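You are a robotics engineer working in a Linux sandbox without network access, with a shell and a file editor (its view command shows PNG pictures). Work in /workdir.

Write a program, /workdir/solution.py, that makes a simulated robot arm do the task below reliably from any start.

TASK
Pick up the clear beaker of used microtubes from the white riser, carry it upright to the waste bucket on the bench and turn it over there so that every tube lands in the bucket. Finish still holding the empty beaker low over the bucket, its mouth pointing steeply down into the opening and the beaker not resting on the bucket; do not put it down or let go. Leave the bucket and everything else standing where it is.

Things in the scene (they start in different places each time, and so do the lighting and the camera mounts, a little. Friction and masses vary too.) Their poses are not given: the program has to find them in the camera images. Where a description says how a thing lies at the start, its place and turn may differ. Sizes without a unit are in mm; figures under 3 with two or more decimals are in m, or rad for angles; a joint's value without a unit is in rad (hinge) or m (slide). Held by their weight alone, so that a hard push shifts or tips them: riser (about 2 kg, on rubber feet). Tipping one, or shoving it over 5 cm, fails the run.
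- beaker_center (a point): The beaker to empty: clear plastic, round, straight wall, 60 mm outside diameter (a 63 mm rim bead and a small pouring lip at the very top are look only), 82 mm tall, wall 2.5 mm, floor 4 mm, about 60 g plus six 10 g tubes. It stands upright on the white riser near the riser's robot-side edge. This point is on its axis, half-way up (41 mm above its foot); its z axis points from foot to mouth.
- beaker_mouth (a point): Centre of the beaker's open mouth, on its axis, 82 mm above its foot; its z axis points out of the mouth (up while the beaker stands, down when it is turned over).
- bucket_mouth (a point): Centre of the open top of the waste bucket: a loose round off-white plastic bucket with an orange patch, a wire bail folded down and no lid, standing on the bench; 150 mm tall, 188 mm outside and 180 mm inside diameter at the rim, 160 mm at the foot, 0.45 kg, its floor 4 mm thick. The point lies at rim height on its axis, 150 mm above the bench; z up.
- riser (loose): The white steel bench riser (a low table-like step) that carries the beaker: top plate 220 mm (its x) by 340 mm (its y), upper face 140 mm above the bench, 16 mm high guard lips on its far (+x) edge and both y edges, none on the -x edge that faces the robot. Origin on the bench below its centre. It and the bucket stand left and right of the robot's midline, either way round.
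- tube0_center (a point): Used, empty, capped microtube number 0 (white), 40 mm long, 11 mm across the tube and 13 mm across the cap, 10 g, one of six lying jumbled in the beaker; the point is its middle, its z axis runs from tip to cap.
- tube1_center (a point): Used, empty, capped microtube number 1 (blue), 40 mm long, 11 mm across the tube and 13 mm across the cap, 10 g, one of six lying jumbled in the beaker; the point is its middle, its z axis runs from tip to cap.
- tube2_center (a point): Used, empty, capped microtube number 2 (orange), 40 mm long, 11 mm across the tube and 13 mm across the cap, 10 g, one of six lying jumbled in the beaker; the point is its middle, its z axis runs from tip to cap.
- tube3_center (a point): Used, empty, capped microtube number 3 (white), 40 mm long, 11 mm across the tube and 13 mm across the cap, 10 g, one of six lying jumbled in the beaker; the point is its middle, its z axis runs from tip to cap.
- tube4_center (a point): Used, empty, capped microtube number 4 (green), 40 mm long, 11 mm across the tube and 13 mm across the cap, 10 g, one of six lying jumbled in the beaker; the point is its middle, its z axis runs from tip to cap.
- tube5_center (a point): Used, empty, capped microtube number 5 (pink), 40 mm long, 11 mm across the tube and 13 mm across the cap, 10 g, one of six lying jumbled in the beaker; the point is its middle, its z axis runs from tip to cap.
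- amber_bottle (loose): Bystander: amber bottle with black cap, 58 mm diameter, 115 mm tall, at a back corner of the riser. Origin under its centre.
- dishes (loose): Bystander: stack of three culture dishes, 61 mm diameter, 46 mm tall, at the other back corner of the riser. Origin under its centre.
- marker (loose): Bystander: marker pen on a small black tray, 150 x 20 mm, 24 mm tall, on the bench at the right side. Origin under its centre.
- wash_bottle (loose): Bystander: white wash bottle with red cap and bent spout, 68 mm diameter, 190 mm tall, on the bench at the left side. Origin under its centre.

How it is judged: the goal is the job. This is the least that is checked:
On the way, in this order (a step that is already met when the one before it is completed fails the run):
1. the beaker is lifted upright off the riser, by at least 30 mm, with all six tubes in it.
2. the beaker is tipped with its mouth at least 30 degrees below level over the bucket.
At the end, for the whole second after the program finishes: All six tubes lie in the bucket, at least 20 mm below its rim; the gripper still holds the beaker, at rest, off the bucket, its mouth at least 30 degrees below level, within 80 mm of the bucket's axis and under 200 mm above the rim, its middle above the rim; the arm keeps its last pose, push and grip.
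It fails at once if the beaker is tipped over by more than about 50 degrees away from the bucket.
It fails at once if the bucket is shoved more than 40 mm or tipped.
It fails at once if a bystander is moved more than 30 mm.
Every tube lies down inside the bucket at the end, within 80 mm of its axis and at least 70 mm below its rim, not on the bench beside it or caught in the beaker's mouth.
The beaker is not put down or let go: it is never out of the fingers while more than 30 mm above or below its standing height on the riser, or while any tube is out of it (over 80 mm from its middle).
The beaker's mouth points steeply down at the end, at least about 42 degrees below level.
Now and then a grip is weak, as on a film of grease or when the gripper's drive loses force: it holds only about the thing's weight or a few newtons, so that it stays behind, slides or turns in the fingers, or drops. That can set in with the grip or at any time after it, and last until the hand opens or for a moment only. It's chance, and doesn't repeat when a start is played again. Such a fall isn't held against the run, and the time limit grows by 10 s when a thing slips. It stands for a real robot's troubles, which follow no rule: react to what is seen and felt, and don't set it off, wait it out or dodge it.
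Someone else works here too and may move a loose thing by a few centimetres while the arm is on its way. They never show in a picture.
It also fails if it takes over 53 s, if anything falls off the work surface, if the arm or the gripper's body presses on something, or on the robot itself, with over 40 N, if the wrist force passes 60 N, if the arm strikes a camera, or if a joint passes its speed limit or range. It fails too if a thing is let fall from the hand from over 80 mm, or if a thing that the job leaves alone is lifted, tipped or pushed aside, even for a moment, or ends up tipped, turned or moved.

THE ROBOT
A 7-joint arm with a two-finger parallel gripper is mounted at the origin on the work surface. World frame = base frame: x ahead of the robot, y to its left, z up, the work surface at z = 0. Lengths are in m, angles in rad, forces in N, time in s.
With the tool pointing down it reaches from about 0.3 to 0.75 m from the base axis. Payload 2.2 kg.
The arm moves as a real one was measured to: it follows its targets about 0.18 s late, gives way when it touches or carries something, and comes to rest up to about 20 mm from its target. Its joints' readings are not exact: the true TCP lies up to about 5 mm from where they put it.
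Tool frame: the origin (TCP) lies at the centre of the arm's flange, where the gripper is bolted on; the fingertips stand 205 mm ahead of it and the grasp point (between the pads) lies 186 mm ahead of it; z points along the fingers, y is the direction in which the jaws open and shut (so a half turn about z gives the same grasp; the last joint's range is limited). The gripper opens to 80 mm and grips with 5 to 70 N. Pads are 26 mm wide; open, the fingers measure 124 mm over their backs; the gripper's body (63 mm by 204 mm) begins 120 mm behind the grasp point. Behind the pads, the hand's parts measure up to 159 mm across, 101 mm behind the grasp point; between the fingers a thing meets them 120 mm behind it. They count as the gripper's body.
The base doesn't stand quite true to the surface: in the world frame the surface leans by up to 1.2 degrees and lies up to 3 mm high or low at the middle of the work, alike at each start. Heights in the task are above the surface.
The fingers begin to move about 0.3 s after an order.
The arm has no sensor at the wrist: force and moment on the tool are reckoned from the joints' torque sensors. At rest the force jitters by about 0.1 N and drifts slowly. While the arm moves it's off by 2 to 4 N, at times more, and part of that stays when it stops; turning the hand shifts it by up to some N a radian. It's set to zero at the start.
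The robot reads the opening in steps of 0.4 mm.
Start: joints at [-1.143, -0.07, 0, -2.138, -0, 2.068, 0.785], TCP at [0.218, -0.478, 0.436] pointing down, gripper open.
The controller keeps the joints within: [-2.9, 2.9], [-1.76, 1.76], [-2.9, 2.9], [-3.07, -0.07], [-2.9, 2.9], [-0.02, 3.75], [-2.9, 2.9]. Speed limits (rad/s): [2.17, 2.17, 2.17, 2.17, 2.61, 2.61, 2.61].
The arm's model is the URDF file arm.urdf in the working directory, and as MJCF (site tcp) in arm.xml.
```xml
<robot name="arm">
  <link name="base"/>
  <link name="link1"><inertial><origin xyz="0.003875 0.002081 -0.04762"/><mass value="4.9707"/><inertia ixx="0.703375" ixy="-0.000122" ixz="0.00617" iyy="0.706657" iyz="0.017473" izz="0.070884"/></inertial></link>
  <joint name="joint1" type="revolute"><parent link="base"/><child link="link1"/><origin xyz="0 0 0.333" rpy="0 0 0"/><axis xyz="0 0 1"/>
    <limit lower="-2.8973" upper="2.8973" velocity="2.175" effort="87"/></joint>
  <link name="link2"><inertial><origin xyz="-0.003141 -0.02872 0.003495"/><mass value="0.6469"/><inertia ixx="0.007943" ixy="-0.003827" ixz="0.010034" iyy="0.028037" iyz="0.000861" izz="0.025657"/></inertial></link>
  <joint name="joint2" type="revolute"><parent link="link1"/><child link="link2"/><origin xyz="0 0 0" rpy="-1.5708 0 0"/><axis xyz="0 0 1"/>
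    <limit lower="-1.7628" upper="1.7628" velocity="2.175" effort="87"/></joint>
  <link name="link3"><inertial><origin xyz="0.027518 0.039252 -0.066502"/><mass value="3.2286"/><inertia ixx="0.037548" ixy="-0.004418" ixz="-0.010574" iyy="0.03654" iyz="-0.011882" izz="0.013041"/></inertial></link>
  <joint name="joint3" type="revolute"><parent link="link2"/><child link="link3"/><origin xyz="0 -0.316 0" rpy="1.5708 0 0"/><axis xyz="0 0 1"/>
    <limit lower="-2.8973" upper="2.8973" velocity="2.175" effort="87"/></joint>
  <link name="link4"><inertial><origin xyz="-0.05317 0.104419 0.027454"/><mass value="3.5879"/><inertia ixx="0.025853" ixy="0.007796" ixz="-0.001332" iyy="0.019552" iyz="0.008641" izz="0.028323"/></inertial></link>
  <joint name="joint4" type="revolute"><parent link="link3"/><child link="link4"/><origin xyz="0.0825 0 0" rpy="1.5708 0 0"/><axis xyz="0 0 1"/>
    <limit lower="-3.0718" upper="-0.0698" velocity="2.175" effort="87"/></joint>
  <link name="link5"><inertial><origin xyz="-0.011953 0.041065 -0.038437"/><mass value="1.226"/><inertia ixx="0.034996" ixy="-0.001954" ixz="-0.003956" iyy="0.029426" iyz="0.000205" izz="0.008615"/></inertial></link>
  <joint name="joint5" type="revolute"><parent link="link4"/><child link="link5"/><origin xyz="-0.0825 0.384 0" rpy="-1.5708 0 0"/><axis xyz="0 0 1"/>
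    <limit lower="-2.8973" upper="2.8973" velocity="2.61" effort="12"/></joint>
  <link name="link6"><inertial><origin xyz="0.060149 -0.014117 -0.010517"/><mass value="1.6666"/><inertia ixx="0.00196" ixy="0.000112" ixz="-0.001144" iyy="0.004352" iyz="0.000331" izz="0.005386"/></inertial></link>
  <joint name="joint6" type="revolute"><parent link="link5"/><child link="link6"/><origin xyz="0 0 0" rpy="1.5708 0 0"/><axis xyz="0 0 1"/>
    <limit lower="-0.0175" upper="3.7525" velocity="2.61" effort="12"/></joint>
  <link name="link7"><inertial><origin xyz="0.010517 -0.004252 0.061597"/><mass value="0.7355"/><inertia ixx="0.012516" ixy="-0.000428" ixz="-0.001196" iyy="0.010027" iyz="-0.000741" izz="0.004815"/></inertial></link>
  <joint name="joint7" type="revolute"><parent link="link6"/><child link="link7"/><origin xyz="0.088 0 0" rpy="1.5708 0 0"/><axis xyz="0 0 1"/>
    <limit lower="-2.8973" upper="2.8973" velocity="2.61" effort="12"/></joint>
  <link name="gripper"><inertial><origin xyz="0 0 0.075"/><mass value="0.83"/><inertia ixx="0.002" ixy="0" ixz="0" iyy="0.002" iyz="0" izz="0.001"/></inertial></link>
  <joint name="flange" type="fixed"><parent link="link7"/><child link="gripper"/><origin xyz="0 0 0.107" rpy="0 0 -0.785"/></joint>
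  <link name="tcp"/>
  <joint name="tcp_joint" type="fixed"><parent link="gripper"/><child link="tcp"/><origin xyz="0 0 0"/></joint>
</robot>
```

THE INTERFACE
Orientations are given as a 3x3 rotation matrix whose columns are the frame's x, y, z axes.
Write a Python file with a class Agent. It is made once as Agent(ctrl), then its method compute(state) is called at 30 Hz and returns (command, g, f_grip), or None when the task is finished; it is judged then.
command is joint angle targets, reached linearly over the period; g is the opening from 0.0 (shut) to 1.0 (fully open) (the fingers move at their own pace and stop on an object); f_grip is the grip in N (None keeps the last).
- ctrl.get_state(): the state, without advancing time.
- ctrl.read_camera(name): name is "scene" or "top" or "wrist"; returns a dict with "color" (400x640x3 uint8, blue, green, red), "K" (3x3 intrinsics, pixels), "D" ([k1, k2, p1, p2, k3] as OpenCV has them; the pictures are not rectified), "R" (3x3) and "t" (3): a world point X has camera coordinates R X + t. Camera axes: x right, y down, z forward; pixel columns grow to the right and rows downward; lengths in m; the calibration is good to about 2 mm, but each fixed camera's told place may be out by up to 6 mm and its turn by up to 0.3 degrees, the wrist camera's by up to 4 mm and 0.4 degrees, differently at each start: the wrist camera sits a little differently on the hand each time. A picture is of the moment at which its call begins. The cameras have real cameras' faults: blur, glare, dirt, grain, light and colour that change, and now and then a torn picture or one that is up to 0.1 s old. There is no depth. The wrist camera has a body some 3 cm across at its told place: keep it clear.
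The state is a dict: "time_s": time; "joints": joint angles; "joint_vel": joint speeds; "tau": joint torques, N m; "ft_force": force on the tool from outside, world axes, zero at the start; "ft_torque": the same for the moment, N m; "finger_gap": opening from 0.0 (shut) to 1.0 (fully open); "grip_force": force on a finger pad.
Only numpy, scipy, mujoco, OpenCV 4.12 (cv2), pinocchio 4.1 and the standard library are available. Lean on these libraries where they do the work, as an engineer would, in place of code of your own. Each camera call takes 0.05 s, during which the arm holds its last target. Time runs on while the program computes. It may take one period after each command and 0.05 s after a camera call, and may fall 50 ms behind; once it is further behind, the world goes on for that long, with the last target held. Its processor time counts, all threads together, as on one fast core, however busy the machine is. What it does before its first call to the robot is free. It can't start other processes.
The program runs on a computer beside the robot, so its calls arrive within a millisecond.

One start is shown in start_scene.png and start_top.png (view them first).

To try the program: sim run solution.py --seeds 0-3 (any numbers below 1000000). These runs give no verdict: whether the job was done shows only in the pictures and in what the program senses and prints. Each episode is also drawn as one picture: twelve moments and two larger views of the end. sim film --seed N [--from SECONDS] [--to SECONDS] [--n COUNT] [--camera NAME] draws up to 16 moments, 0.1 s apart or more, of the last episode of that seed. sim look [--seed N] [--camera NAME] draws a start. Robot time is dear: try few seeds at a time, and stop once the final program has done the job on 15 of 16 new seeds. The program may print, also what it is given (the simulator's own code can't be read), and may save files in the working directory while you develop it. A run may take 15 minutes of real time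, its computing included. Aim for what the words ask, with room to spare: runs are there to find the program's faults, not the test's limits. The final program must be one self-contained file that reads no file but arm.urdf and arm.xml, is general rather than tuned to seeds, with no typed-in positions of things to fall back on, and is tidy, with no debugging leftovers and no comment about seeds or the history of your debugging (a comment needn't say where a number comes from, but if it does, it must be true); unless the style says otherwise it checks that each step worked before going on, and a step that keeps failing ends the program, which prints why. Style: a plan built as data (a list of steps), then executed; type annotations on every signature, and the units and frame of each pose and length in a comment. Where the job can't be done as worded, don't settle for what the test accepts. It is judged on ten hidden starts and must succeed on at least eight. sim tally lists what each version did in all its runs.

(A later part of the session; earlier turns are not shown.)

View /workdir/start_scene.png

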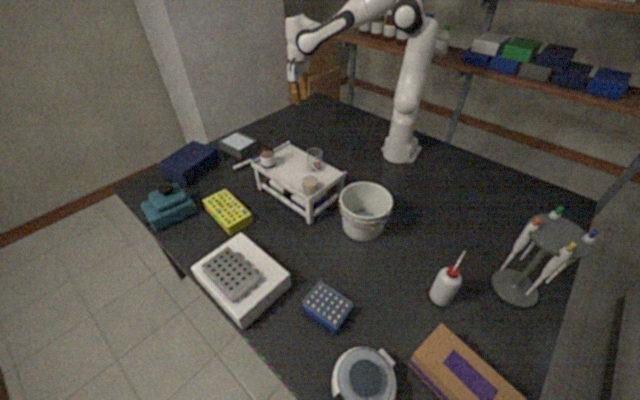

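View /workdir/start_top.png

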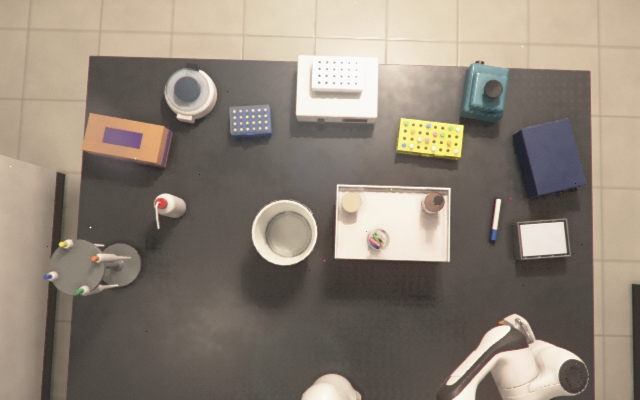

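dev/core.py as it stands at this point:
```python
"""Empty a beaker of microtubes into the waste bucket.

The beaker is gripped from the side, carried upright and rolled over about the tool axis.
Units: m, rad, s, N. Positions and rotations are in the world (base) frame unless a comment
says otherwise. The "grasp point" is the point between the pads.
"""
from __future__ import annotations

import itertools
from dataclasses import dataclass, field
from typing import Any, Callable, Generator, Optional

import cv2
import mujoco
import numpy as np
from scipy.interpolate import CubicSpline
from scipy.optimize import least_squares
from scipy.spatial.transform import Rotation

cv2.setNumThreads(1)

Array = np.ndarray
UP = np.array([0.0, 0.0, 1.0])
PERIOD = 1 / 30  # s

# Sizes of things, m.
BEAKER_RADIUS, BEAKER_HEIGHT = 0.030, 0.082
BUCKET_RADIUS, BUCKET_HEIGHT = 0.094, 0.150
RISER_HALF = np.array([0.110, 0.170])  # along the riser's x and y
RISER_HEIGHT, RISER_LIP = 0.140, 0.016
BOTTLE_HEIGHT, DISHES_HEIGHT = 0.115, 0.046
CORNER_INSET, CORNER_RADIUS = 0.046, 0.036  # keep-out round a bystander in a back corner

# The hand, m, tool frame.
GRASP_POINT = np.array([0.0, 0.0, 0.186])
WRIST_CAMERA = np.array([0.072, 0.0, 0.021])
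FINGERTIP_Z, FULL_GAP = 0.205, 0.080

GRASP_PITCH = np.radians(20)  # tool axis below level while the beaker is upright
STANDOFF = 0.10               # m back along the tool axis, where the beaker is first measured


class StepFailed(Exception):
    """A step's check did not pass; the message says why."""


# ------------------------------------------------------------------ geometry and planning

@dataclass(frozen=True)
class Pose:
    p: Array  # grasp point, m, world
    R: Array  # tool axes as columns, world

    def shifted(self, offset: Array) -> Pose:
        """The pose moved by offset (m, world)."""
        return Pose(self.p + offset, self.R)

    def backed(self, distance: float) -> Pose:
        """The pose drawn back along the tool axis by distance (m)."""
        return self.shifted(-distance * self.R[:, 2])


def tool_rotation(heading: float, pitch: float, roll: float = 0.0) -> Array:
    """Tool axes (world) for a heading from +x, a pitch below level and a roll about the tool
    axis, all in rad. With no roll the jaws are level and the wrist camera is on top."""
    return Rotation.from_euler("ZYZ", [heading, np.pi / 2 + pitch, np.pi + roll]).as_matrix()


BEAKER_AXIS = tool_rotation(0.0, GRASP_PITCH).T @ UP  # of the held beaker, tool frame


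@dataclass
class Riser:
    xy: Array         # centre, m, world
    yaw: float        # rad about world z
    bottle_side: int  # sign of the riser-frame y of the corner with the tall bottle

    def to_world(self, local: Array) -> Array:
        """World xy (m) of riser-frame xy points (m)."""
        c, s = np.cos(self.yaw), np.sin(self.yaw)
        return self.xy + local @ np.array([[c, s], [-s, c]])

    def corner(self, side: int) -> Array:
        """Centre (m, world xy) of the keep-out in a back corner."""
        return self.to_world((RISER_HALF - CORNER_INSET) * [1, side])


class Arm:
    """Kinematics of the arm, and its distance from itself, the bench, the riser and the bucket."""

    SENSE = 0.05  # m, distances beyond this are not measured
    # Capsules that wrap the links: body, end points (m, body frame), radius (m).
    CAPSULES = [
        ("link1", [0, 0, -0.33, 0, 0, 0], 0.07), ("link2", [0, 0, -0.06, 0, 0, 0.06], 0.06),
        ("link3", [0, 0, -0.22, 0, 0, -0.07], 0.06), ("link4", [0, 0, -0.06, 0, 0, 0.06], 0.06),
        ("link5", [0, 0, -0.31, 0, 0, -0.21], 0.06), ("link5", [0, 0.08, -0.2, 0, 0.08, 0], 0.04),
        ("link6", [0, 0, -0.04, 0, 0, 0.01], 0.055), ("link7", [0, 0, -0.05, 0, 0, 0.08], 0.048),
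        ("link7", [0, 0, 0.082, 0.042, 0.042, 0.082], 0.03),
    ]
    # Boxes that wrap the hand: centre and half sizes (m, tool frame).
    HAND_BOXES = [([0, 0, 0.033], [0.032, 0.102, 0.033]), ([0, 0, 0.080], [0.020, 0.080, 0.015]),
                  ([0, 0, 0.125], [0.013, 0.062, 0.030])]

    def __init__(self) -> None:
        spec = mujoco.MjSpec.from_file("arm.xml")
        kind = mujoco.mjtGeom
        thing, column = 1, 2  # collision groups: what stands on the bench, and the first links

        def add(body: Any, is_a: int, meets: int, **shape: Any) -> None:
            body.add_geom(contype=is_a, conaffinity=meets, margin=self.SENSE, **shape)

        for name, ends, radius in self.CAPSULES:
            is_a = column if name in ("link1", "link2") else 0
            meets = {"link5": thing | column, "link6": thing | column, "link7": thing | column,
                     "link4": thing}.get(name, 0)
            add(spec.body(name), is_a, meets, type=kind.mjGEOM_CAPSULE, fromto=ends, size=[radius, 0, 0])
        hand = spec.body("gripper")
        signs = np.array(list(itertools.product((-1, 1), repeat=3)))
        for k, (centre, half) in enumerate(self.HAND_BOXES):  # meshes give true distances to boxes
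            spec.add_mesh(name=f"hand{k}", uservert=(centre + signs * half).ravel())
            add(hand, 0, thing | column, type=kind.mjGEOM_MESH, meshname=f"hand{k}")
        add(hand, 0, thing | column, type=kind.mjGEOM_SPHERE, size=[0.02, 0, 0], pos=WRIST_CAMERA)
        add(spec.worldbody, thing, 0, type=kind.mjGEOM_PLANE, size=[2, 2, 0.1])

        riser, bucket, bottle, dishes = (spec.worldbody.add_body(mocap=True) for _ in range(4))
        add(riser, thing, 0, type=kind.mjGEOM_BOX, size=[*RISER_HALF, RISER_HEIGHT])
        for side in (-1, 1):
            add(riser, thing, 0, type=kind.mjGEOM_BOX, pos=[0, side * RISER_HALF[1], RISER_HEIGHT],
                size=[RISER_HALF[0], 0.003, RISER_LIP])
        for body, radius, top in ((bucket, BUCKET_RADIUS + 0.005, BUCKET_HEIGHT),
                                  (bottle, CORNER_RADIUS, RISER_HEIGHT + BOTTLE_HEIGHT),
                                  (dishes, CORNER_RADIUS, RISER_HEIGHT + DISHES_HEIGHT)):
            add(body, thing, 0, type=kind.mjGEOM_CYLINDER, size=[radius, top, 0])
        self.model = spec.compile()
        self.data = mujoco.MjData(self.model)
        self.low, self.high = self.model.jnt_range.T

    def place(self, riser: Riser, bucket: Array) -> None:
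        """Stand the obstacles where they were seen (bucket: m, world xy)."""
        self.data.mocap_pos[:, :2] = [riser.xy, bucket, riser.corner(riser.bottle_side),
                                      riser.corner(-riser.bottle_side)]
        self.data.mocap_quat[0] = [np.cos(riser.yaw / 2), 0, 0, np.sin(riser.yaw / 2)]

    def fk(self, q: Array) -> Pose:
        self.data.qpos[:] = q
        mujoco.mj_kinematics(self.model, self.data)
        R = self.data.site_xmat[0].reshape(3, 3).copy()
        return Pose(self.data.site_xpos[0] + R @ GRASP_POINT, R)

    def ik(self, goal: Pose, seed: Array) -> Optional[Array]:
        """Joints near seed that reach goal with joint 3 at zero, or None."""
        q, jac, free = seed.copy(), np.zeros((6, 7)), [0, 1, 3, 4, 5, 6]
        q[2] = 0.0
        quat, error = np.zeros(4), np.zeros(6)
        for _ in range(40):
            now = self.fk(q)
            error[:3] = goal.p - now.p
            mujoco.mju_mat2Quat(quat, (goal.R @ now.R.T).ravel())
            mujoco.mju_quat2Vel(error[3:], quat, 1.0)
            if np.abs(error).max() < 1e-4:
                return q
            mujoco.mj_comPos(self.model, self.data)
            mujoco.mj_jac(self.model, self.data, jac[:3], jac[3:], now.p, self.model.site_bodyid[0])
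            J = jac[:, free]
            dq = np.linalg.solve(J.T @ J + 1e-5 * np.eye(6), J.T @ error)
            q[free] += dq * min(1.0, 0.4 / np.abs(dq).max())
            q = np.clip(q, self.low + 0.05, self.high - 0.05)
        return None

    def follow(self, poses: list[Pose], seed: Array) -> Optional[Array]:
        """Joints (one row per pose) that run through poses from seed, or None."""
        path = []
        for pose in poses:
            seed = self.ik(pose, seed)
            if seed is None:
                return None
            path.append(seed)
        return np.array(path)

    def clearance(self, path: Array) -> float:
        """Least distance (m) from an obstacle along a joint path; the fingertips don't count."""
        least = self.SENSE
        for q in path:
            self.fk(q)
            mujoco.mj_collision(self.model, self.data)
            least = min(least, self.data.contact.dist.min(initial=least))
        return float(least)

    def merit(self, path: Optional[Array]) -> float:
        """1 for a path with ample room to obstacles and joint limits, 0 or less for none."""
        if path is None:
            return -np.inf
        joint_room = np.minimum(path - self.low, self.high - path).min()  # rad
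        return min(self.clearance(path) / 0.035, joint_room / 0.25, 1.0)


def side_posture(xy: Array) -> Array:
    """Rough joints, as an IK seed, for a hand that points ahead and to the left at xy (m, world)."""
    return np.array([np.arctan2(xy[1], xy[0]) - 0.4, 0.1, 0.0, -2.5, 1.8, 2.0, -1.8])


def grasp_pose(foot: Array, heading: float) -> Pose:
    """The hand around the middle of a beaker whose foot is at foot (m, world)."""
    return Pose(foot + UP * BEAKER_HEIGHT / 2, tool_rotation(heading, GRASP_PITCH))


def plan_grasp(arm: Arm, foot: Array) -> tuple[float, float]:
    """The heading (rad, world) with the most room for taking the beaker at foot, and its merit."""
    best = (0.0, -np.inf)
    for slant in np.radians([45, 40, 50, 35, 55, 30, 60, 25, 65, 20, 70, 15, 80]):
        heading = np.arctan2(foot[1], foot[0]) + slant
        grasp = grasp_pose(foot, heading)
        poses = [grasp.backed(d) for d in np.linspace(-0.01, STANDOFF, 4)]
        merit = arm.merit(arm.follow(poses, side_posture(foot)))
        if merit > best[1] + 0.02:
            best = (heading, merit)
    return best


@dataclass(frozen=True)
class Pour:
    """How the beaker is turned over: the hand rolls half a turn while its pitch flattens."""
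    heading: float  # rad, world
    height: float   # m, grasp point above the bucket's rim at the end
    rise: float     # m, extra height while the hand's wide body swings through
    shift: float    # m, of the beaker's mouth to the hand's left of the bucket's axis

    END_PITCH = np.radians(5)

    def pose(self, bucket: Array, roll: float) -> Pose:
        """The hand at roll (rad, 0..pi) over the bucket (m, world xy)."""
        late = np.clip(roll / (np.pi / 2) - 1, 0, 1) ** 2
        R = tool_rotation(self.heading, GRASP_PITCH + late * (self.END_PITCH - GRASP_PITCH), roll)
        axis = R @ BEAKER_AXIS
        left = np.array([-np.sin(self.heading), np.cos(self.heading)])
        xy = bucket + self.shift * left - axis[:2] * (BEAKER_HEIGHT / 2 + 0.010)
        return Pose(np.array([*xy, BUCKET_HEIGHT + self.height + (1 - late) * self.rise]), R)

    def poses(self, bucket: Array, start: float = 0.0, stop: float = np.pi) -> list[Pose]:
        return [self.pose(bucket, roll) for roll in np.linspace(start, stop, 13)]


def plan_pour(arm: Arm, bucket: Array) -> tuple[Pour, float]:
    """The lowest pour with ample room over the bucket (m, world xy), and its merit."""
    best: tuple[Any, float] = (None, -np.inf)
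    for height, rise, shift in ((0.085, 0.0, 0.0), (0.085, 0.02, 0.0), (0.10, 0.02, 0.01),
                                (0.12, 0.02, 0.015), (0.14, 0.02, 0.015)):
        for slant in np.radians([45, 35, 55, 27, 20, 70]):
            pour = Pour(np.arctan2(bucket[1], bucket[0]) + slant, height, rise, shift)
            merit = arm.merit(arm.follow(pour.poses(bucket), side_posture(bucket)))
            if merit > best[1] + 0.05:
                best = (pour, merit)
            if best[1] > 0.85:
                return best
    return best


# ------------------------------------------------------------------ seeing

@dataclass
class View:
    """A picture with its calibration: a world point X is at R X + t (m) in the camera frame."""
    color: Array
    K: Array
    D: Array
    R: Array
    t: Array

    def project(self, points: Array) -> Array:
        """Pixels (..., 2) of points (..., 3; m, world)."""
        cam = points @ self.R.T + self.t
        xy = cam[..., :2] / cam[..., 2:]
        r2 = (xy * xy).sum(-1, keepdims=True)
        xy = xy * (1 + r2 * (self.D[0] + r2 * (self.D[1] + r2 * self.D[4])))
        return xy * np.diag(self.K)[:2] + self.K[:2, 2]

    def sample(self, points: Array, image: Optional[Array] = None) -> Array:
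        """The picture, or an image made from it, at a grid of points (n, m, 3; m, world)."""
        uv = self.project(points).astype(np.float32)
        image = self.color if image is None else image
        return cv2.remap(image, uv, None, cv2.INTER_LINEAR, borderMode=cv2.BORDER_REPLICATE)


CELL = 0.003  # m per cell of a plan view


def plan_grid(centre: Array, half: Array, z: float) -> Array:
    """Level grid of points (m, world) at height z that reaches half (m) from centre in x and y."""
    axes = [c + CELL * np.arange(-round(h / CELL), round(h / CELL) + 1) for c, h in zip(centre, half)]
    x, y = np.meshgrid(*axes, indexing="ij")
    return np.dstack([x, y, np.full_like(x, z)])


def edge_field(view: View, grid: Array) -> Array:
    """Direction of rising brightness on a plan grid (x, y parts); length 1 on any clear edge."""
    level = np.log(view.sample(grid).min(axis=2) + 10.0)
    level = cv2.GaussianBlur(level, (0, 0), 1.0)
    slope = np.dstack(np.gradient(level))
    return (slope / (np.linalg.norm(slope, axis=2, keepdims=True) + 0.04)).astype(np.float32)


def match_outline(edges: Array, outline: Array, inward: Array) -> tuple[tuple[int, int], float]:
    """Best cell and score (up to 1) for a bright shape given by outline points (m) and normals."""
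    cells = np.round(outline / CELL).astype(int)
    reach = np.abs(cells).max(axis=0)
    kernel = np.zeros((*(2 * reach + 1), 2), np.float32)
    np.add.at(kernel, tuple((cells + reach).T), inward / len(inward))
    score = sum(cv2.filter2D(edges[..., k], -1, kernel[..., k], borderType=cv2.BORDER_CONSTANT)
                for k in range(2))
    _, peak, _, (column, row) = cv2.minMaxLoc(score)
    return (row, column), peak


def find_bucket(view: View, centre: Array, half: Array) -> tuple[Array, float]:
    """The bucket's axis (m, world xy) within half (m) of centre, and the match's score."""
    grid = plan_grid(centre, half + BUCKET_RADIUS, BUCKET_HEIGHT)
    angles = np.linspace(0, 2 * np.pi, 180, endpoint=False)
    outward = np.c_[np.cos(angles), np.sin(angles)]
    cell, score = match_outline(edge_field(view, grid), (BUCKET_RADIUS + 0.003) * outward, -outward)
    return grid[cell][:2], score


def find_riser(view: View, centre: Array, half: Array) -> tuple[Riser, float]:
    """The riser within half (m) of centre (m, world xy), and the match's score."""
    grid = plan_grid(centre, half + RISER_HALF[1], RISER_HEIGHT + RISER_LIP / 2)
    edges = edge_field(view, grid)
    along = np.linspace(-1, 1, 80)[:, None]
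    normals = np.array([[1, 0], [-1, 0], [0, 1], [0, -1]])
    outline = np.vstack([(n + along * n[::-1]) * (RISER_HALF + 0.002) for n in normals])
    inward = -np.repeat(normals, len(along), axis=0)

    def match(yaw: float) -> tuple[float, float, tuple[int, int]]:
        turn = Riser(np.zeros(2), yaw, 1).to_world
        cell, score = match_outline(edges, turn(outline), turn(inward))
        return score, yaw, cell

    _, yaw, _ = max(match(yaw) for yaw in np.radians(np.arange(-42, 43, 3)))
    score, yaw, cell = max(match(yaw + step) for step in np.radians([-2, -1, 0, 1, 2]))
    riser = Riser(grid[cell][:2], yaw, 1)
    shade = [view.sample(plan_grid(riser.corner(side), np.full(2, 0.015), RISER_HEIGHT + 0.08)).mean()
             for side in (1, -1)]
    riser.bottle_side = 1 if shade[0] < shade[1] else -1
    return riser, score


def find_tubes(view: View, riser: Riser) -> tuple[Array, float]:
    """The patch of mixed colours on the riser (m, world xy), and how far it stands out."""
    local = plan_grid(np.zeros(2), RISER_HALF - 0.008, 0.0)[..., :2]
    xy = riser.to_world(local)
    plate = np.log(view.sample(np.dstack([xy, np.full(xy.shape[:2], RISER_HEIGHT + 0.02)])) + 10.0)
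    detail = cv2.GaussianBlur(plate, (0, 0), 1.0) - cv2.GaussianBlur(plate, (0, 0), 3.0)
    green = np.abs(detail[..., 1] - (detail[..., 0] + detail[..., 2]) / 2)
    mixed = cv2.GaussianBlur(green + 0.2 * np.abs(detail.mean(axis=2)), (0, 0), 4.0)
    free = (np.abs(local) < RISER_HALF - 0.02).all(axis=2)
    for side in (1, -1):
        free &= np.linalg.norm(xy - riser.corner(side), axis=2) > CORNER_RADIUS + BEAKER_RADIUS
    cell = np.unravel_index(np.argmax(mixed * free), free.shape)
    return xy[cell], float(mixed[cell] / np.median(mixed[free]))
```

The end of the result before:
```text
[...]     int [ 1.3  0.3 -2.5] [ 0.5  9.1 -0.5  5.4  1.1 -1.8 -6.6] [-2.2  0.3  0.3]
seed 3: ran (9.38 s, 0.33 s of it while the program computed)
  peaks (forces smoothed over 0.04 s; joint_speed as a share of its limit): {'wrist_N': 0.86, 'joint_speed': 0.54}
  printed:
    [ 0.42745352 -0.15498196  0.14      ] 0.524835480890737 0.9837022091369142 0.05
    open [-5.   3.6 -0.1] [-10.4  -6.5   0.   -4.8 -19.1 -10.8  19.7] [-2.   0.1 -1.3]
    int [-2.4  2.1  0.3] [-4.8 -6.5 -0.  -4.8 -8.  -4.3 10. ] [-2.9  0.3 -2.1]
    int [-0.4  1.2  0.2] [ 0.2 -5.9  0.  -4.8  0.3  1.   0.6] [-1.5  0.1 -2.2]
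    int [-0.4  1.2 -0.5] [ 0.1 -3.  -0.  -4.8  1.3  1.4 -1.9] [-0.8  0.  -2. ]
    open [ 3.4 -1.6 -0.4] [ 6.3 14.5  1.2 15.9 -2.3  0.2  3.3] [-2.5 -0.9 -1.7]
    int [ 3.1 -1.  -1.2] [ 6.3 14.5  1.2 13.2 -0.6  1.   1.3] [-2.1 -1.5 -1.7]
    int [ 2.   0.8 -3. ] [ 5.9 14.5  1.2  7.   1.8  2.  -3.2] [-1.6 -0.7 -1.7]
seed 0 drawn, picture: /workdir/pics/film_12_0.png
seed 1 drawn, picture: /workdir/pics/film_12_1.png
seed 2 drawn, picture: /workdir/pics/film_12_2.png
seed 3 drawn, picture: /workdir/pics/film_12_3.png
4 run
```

```bash
cd /workdir; cat > dev/v2.py <<'E'
import sys; sys.path.insert(0,'dev')
from core import *
import pickle,glob
arm=Arm(); rows=[]
np.set_printoptions(precision=4,suppress=True,linewidth=150)
for f in sorted(glob.glob('data/e1*')):
    d=pickle.load(open(f,'rb')); info=[p for p in d['pics'] if p[0]=='info'][0]; row=[]
    for p in d['pics']:
        if p[0]!='info' and p[1]=='wrist':
            c=p[3][-1]; row.append(c['color']); P=arm.fk(p[2]['joints'])
            print(P.R.T@(-c['R'].T@c['t']-P.p)+GRASP_POINT,(c['R']@P.R)[2])
    rows.append(np.hstack(row))
cv2.imwrite('pics/W.png',np.vstack(rows))
E
python dev/v2.py
```

View /workdir/pics/W.png

View /workdir/pics/film_12_3.png

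```text
[ 0.0732 -0.0029  0.0197] [-0.2461 -0.0012  0.9692]
[ 0.0734 -0.0029  0.0199] [-0.2461 -0.0017  0.9692]
[ 0.0733 -0.003   0.0197] [-0.2461 -0.0013  0.9692]
[ 0.0732 -0.0029  0.0197] [-0.2461 -0.0013  0.9692]
[ 0.0732 -0.0028  0.0197] [-0.2461 -0.0012  0.9692]
[ 0.0733 -0.0029  0.0193] [-0.2445 -0.0018  0.9697]
[ 0.0733 -0.003   0.0196] [-0.246  -0.0012  0.9693]
[ 0.0732 -0.0029  0.0197] [-0.2459 -0.0014  0.9693]
```

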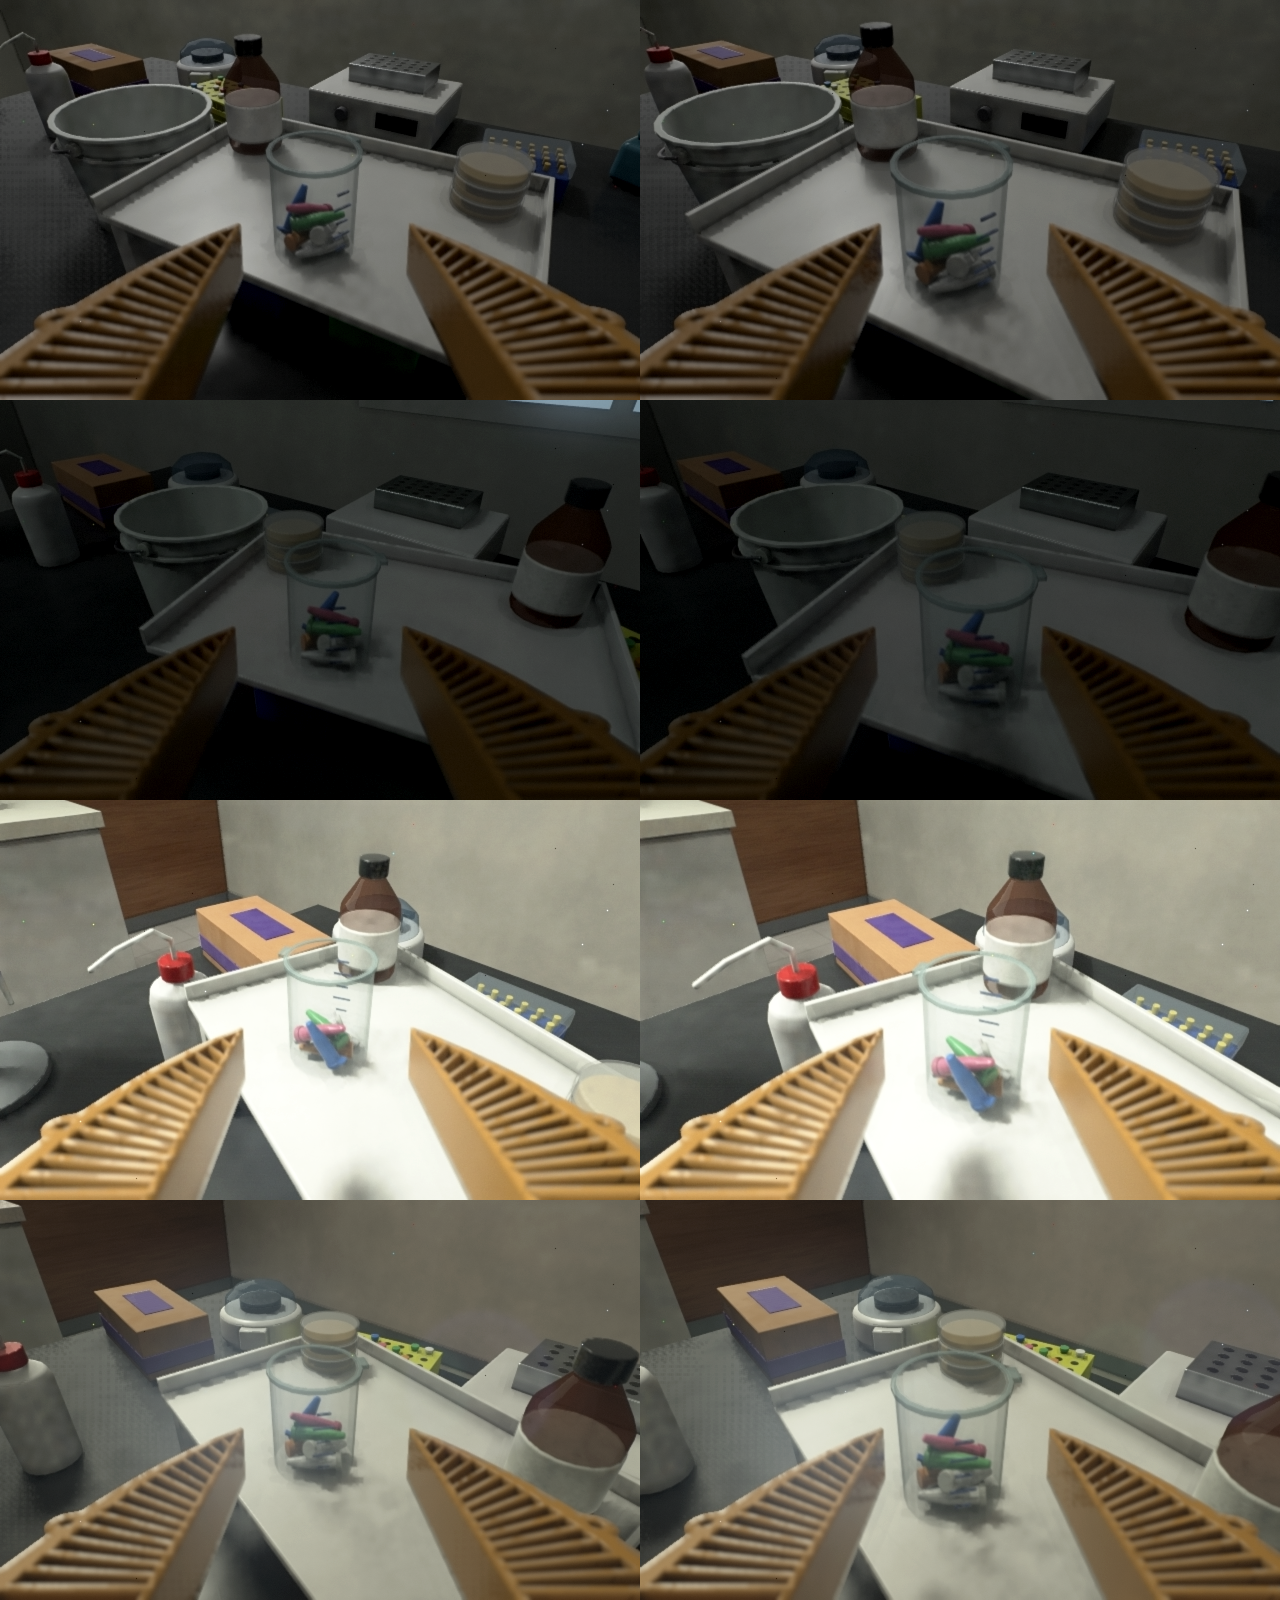

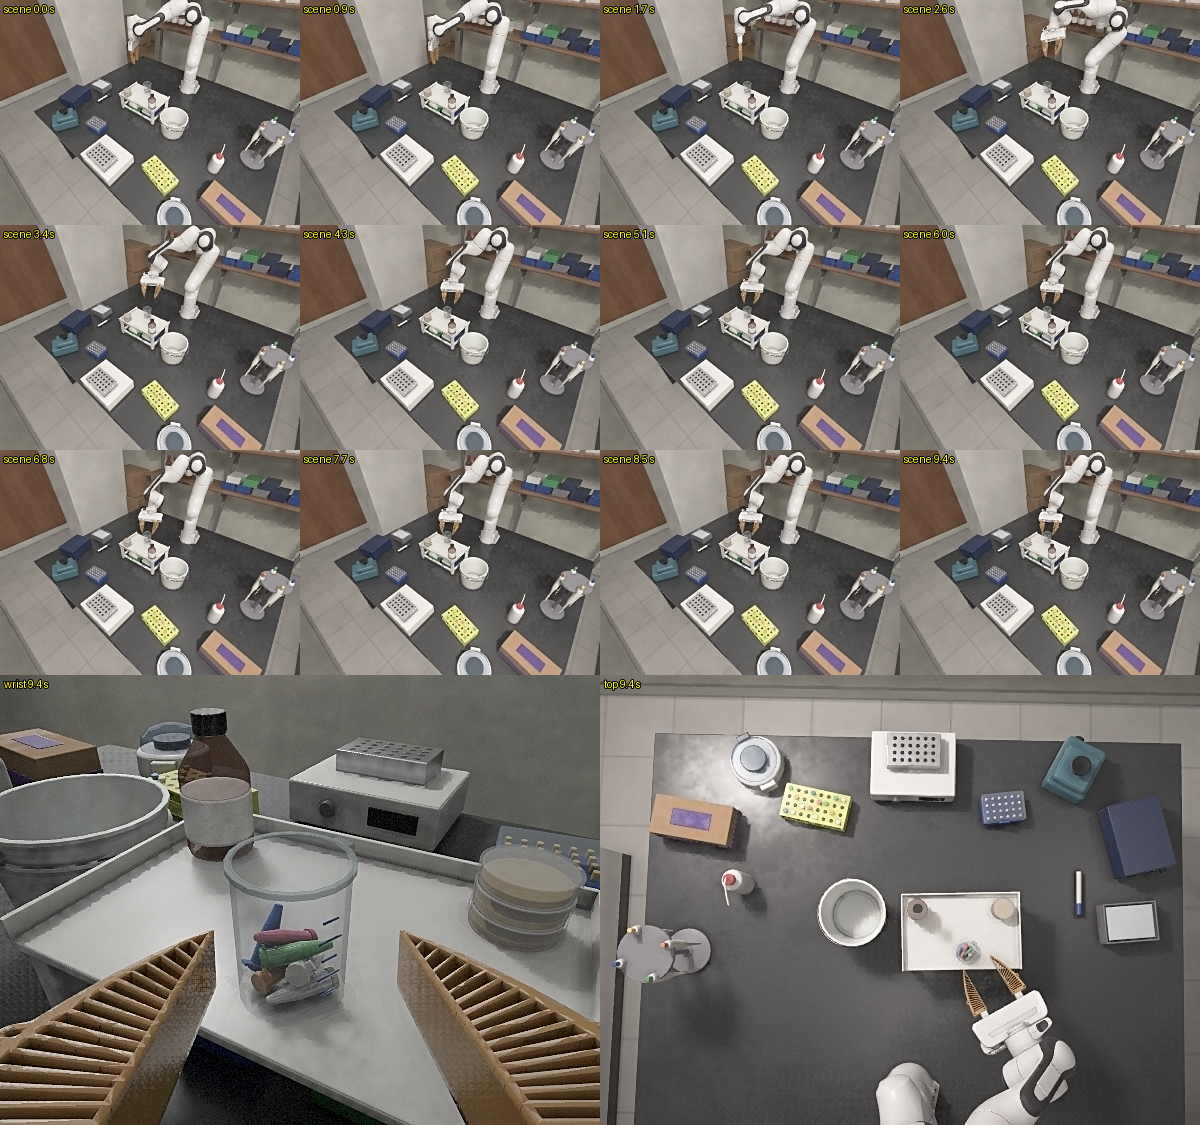

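```bash
cd /workdir; cat > dev/v3.py <<'E'
import sys; sys.path.insert(0,'dev')
from core import *
import pickle,glob
arm=Arm(); rows=[]
np.set_printoptions(precision=1,suppress=True,linewidth=150)
plot=np.full((7*150,4*330,3),255,np.uint8)
for n,f in enumerate(sorted(glob.glob('data/e1*'))):
    d=pickle.load(open(f,'rb')); row=[]
    p=[p for p in d['pics'] if p[0]=='near'][0]; im=p[3][-1]['color'][100:340,200:440].astype(np.float32)
    g=im*(150/np.percentile(im,80)); L=np.log(cv2.GaussianBlur(im,(0,0),1)+5); c=(L[...,0]+L[...,1])/2-L[...,2]
    r=cv2.GaussianBlur(c,(0,0),1.5)-cv2.GaussianBlur(c,(0,0),5)
    row=[g,np.dstack([128+(c-np.median(c))*500]*3),np.dstack([128+r*2000]*3)]
    rows.append(cv2.resize(np.hstack(row).clip(0,255).astype(np.uint8),None,fx=1.8,fy=1.8))
    t=np.array([l[0]['time_s'] for l in d['log']]); q=np.array([l[0]['joints'] for l in d['log']]); u=np.array([l[1] for l in d['log']]); v=np.array([l[0]['joint_vel'] for l in d['log']])
    for j in range(7):
        e=np.interp(t-.18-1/30,t,u[:,j])-q[:,j]
        cv2.line(plot,(n*330,j*150+75),(n*330+320,j*150+75),(200,200,200))
        for y,col in ((e*2000,(0,0,255)),(v[:,j].clip(-.3,.3)*200,(255,0,0))):
            cv2.polylines(plot,[np.c_[n*330+t*33,j*150+75-y].astype(np.int32)],False,col)
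cv2.imwrite('pics/W.png',np.vstack(rows));cv2.imwrite('pics/P.png',plot)
E
python dev/v3.py
```

View /workdir/pics/W.png

View /workdir/pics/P.png

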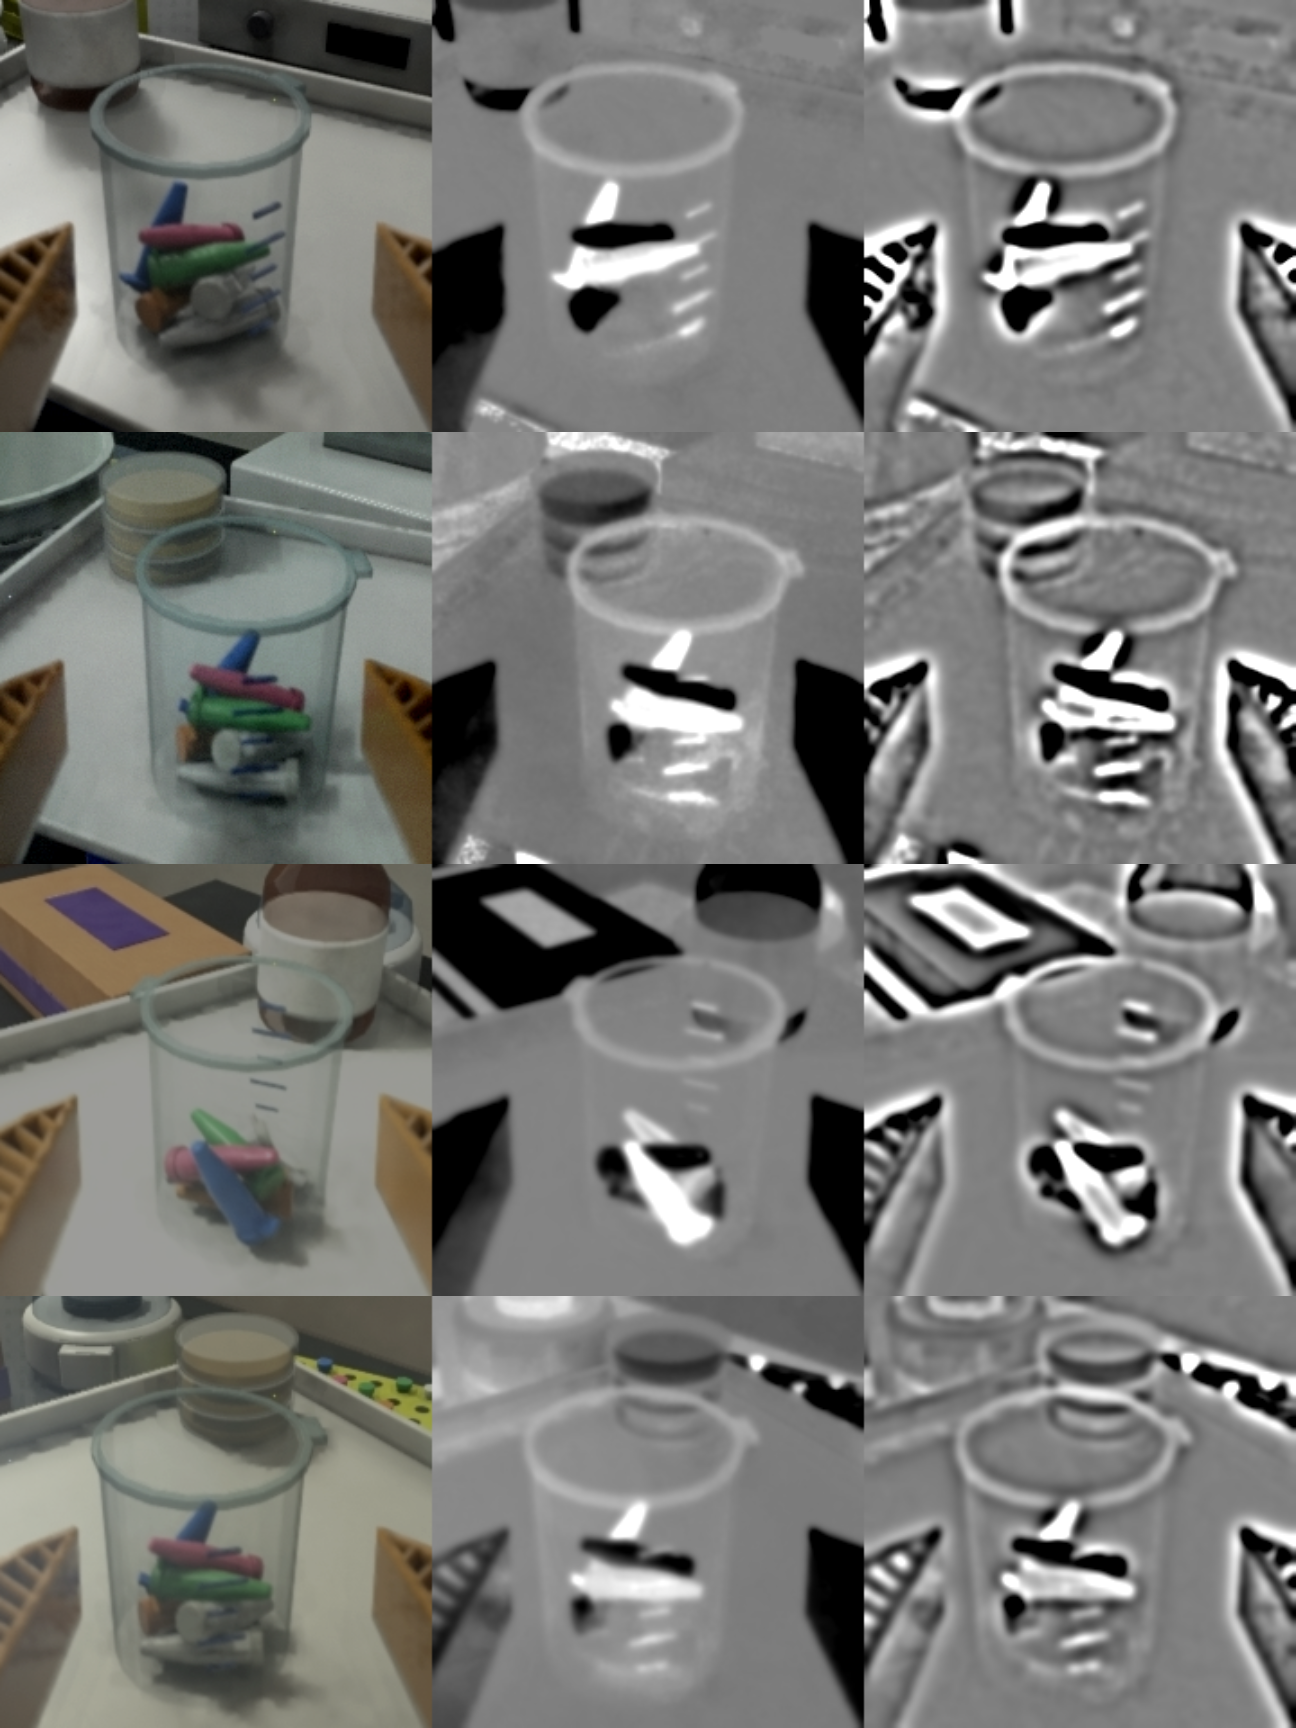

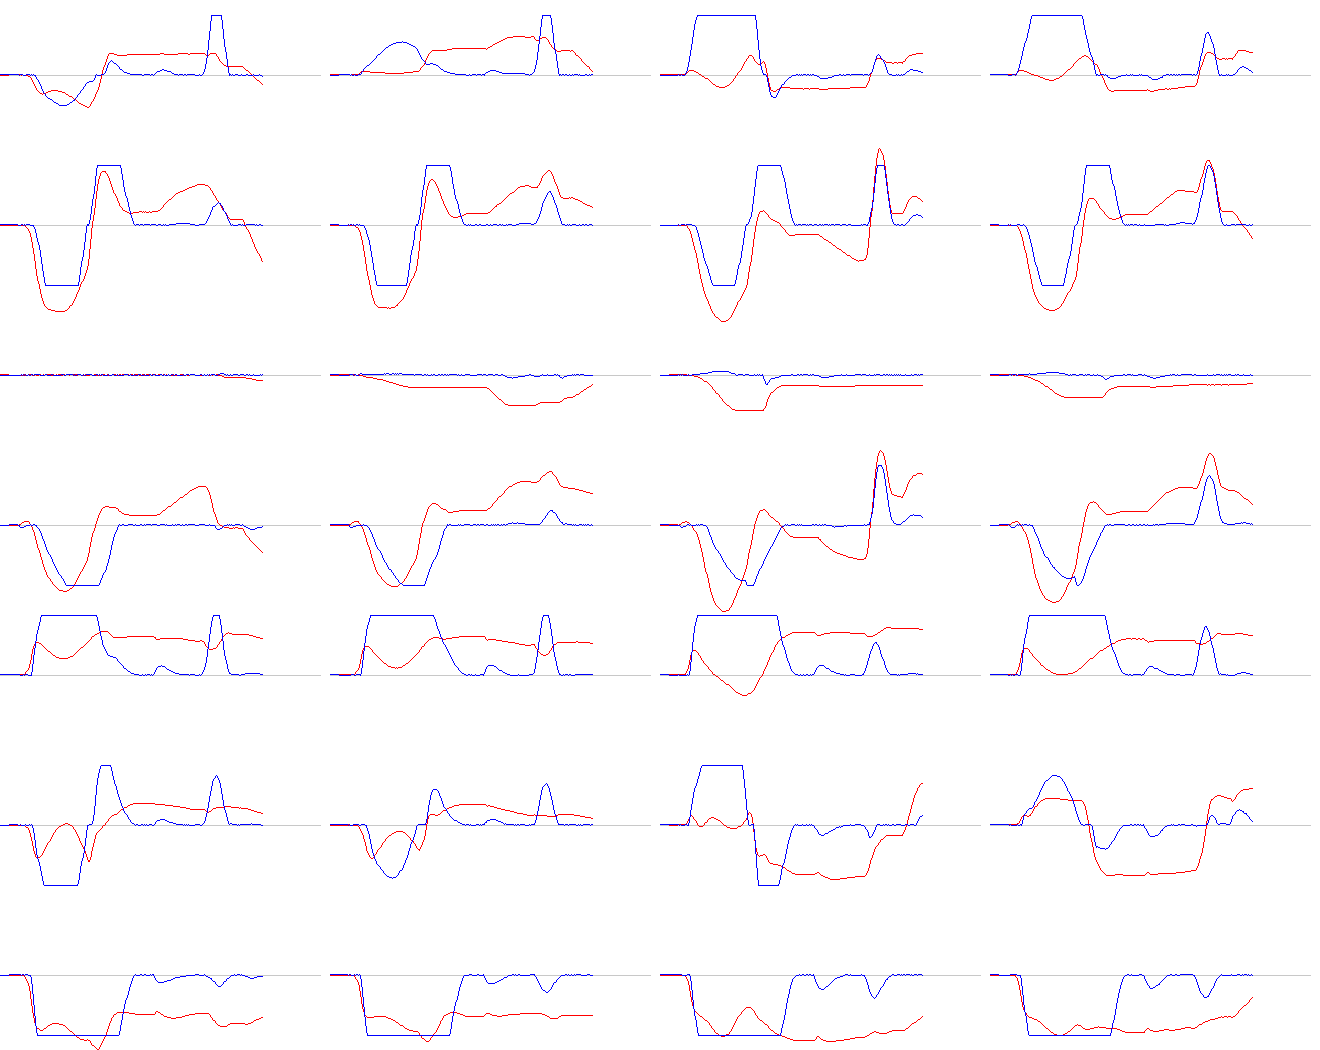

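```bash
cd /workdir; cat > dev/wrist.py <<'E'


# Wrist pictures are calibrated in the hand frame: origin at the grasp point, tool axes.

def jaw_offset(view: View) -> Optional[float]:
    """Hand-frame y (m) at which the wrist picture shows the middle of the open fingertips."""
    level = np.log(cv2.GaussianBlur(view.color, (0, 0), 1.0) + 5.0)
    orange = level[..., 2] - level[..., 0]
    offsets = np.arange(-0.010, 0.0101, 0.0005)
    found = []
    for side in (-1, 1):
        x, y = np.meshgrid(np.linspace(-0.006, 0.006, 9), side * FULL_GAP / 2 + offsets)
        across = view.sample(np.dstack([x, y, np.full_like(x, FINGERTIP)]), orange).mean(axis=1)
        found.append(offsets[np.argmax(side * np.gradient(across))])
    return float(np.mean(found)) if abs(found[0] - found[1]) < 0.005 else None


def rim_ridges(view: View) -> Array:
    """Image that is high on thin blue-green lines, such as the beaker's rim bead."""
    level = np.log(cv2.GaussianBlur(view.color, (0, 0), 1.3) + 8.0)
    teal = (level[..., 0] + level[..., 1]) / 2 - level[..., 2]
    thin = np.minimum(cv2.morphologyEx(teal, cv2.MORPH_TOPHAT, np.ones((15, 15))) / 0.06, 1.0)
    return cv2.GaussianBlur(thin, (0, 0), 1.5) - cv2.blur(thin, (21, 21))


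@dataclass(frozen=True)
class Rim:
    """The beaker's rim as the wrist camera sees it."""
    centre: Array  # m, hand frame
    pitch: float   # rad: the tool axis would point this far below level with the beaker upright
    score: float = 0.0

    @property
    def axis(self) -> Array:
        """Direction from foot to mouth, hand frame."""
        return np.array([np.cos(self.pitch), 0.0, -np.sin(self.pitch)])

    @property
    def middle(self) -> Array:
        """Middle of the beaker, m, hand frame."""
        return self.centre - (RIM_HEIGHT - BEAKER_HEIGHT / 2) * self.axis


def fit_rim(view: View, ridges: Array, guess: Rim, reach: Array) -> Rim:
    """The best rim within reach of guess: (up, sideways, forward) in m and pitch in rad."""
    angles = np.linspace(0, 2 * np.pi, 36, endpoint=False)
    across = np.array([0.0, 1.0, 0.0])
    step = np.array([0.003, 0.002, 0.004, np.radians(4)])
    for _ in range(4):
        spans = [s * np.arange(-int(r / s), int(r / s) + 1) for r, s in zip(reach + 1e-9, step)]
        offsets = np.array(np.meshgrid(*spans[:3])).reshape(3, -1).T
        centres = guess.centre + offsets @ [guess.axis, across, np.cross(guess.axis, across)]
        fits = []
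        for pitch in guess.pitch + spans[3]:
            forward = [np.sin(pitch), 0.0, np.cos(pitch)]
            ring = RIM_RADIUS * (np.outer(np.cos(angles), across) + np.outer(np.sin(angles), forward))
            scores = view.sample(centres[:, None] + ring, ridges).mean(axis=1)
            fits.append(Rim(centres[scores.argmax()], pitch, float(scores.max())))
        guess = max(fits, key=lambda rim: rim.score)
        reach, step = np.minimum(reach, step), step / 2
    return guess
E
python - <<'E'
s=open('/workdir/dev/core.py').read()
s=s.replace("FINGERTIP_Z, FULL_GAP = 0.205, 0.080","FINGERTIP, FULL_GAP = 0.019, 0.080  # tips ahead of the grasp point; widest opening")
s=s.replace("BUCKET_RADIUS, BUCKET_HEIGHT =","RIM_RADIUS, RIM_HEIGHT = 0.030, 0.081  # centre line of the rim bead\nBUCKET_RADIUS, BUCKET_HEIGHT =")
open('/workdir/dev/core.py','w').write(s+open('/workdir/dev/wrist.py').read())
E
cat > dev/t2.py <<'E'
import sys; sys.path.insert(0,'dev')
from core import *
import pickle,glob,time
arm=Arm(); rows=[]
np.set_printoptions(precision=4,suppress=True,linewidth=150)
def hv(c,q):
    P=arm.fk(q); return View(c['color'].astype(np.float32),c['K'],np.array(c['D']),c['R']@P.R,c['R']@P.p+c['t']),P
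for f in sorted(glob.glob('data/cap*')):
    d=pickle.load(open(f,'rb')); print(jaw_offset(hv(d['wrist'][0],d['st']['joints'])[0]),end=' ')
print()
for f in sorted(glob.glob('data/e1*')):
    d=pickle.load(open(f,'rb')); info=[p for p in d['pics'] if p[0]=='info'][0]; row=[]; print('top',info[1])
    for p in d['pics']:
        if p[0]!='info' and p[1]=='wrist':
            v,P=hv(p[3][-1],p[2]['joints']); t=time.process_time(); rg=rim_ridges(v); t1=time.process_time()
            up=P.R.T@UP
            r=fit_rim(v,rg,Rim(P.R.T@(info[1]+UP*RIM_HEIGHT-P.p),np.arctan2(-up[2],up[0])),np.array([.012,.04,.04,0])); t2=time.process_time()
            r2=fit_rim(v,rg,r,np.array([.009,.002,.012,.2]));t3=time.process_time()
            print(P.p+P.R@r.centre,'%.2f'%r.score,P.p+P.R@r2.centre,np.degrees([r.pitch,r2.pitch]),jaw_offset(v),'t %.3f %.3f %.3f'%(t1-t,t2-t1,t3-t2))
            row.append((128+rg*200).clip(0,255).astype(np.uint8))
    rows.append(np.hstack(row))
cv2.imwrite('pics/W.png',np.vstack(rows))
E
python dev/t2.py
```

```text
-0.002999999999999994 0.0002500000000000089 0.0002500000000000089 -0.000749999999999992 8.673617379884035e-18 0.0002500000000000089 0.0010000000000000096 -0.0014999999999999927 
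top [ 0.4275 -0.155   0.14  ]
[ 0.4182 -0.152   0.2214] 0.47 [ 0.4178 -0.1522  0.2217] [19.9976 19.4976] -0.0004999999999999918 t 0.004 0.035 0.006
[ 0.418  -0.1527  0.2222] 0.49 [ 0.418  -0.1527  0.2222] [20.0293 20.0293] -0.000749999999999992 t 0.004 0.022 0.006
top [ 0.544  -0.0917  0.14  ]
[ 0.5396 -0.1019  0.2169] 0.43 [ 0.5396 -0.1019  0.2169] [20.0333 19.5333] -0.003249999999999994 t 0.004 0.023 0.006
[ 0.5367 -0.1037  0.2195] 0.43 [ 0.5362 -0.104   0.2199] [20.0565 19.5565] -0.003249999999999994 t 0.003 0.023 0.006
top [0.6124 0.3569 0.14  ]
[0.6124 0.3498 0.2143] 0.45 [0.6128 0.3502 0.2139] [20.0496 20.5496] 0.0007500000000000093 t 0.004 0.021 0.006
[0.6123 0.3493 0.2146] 0.41 [0.6116 0.3486 0.2154] [19.6683 19.1683] 0.0005000000000000091 t 0.004 0.021 0.006
top [0.6698 0.1405 0.14  ]
[0.6578 0.1375 0.2135] 0.38 [0.657  0.1368 0.2139] [19.9082 19.4082] 0.0005000000000000091 t 0.003 0.023 0.006
[0.6561 0.1363 0.2154] 0.43 [0.6561 0.1363 0.2154] [20.0763 20.0763] -0.0009999999999999922 t 0.004 0.022 0.006
```

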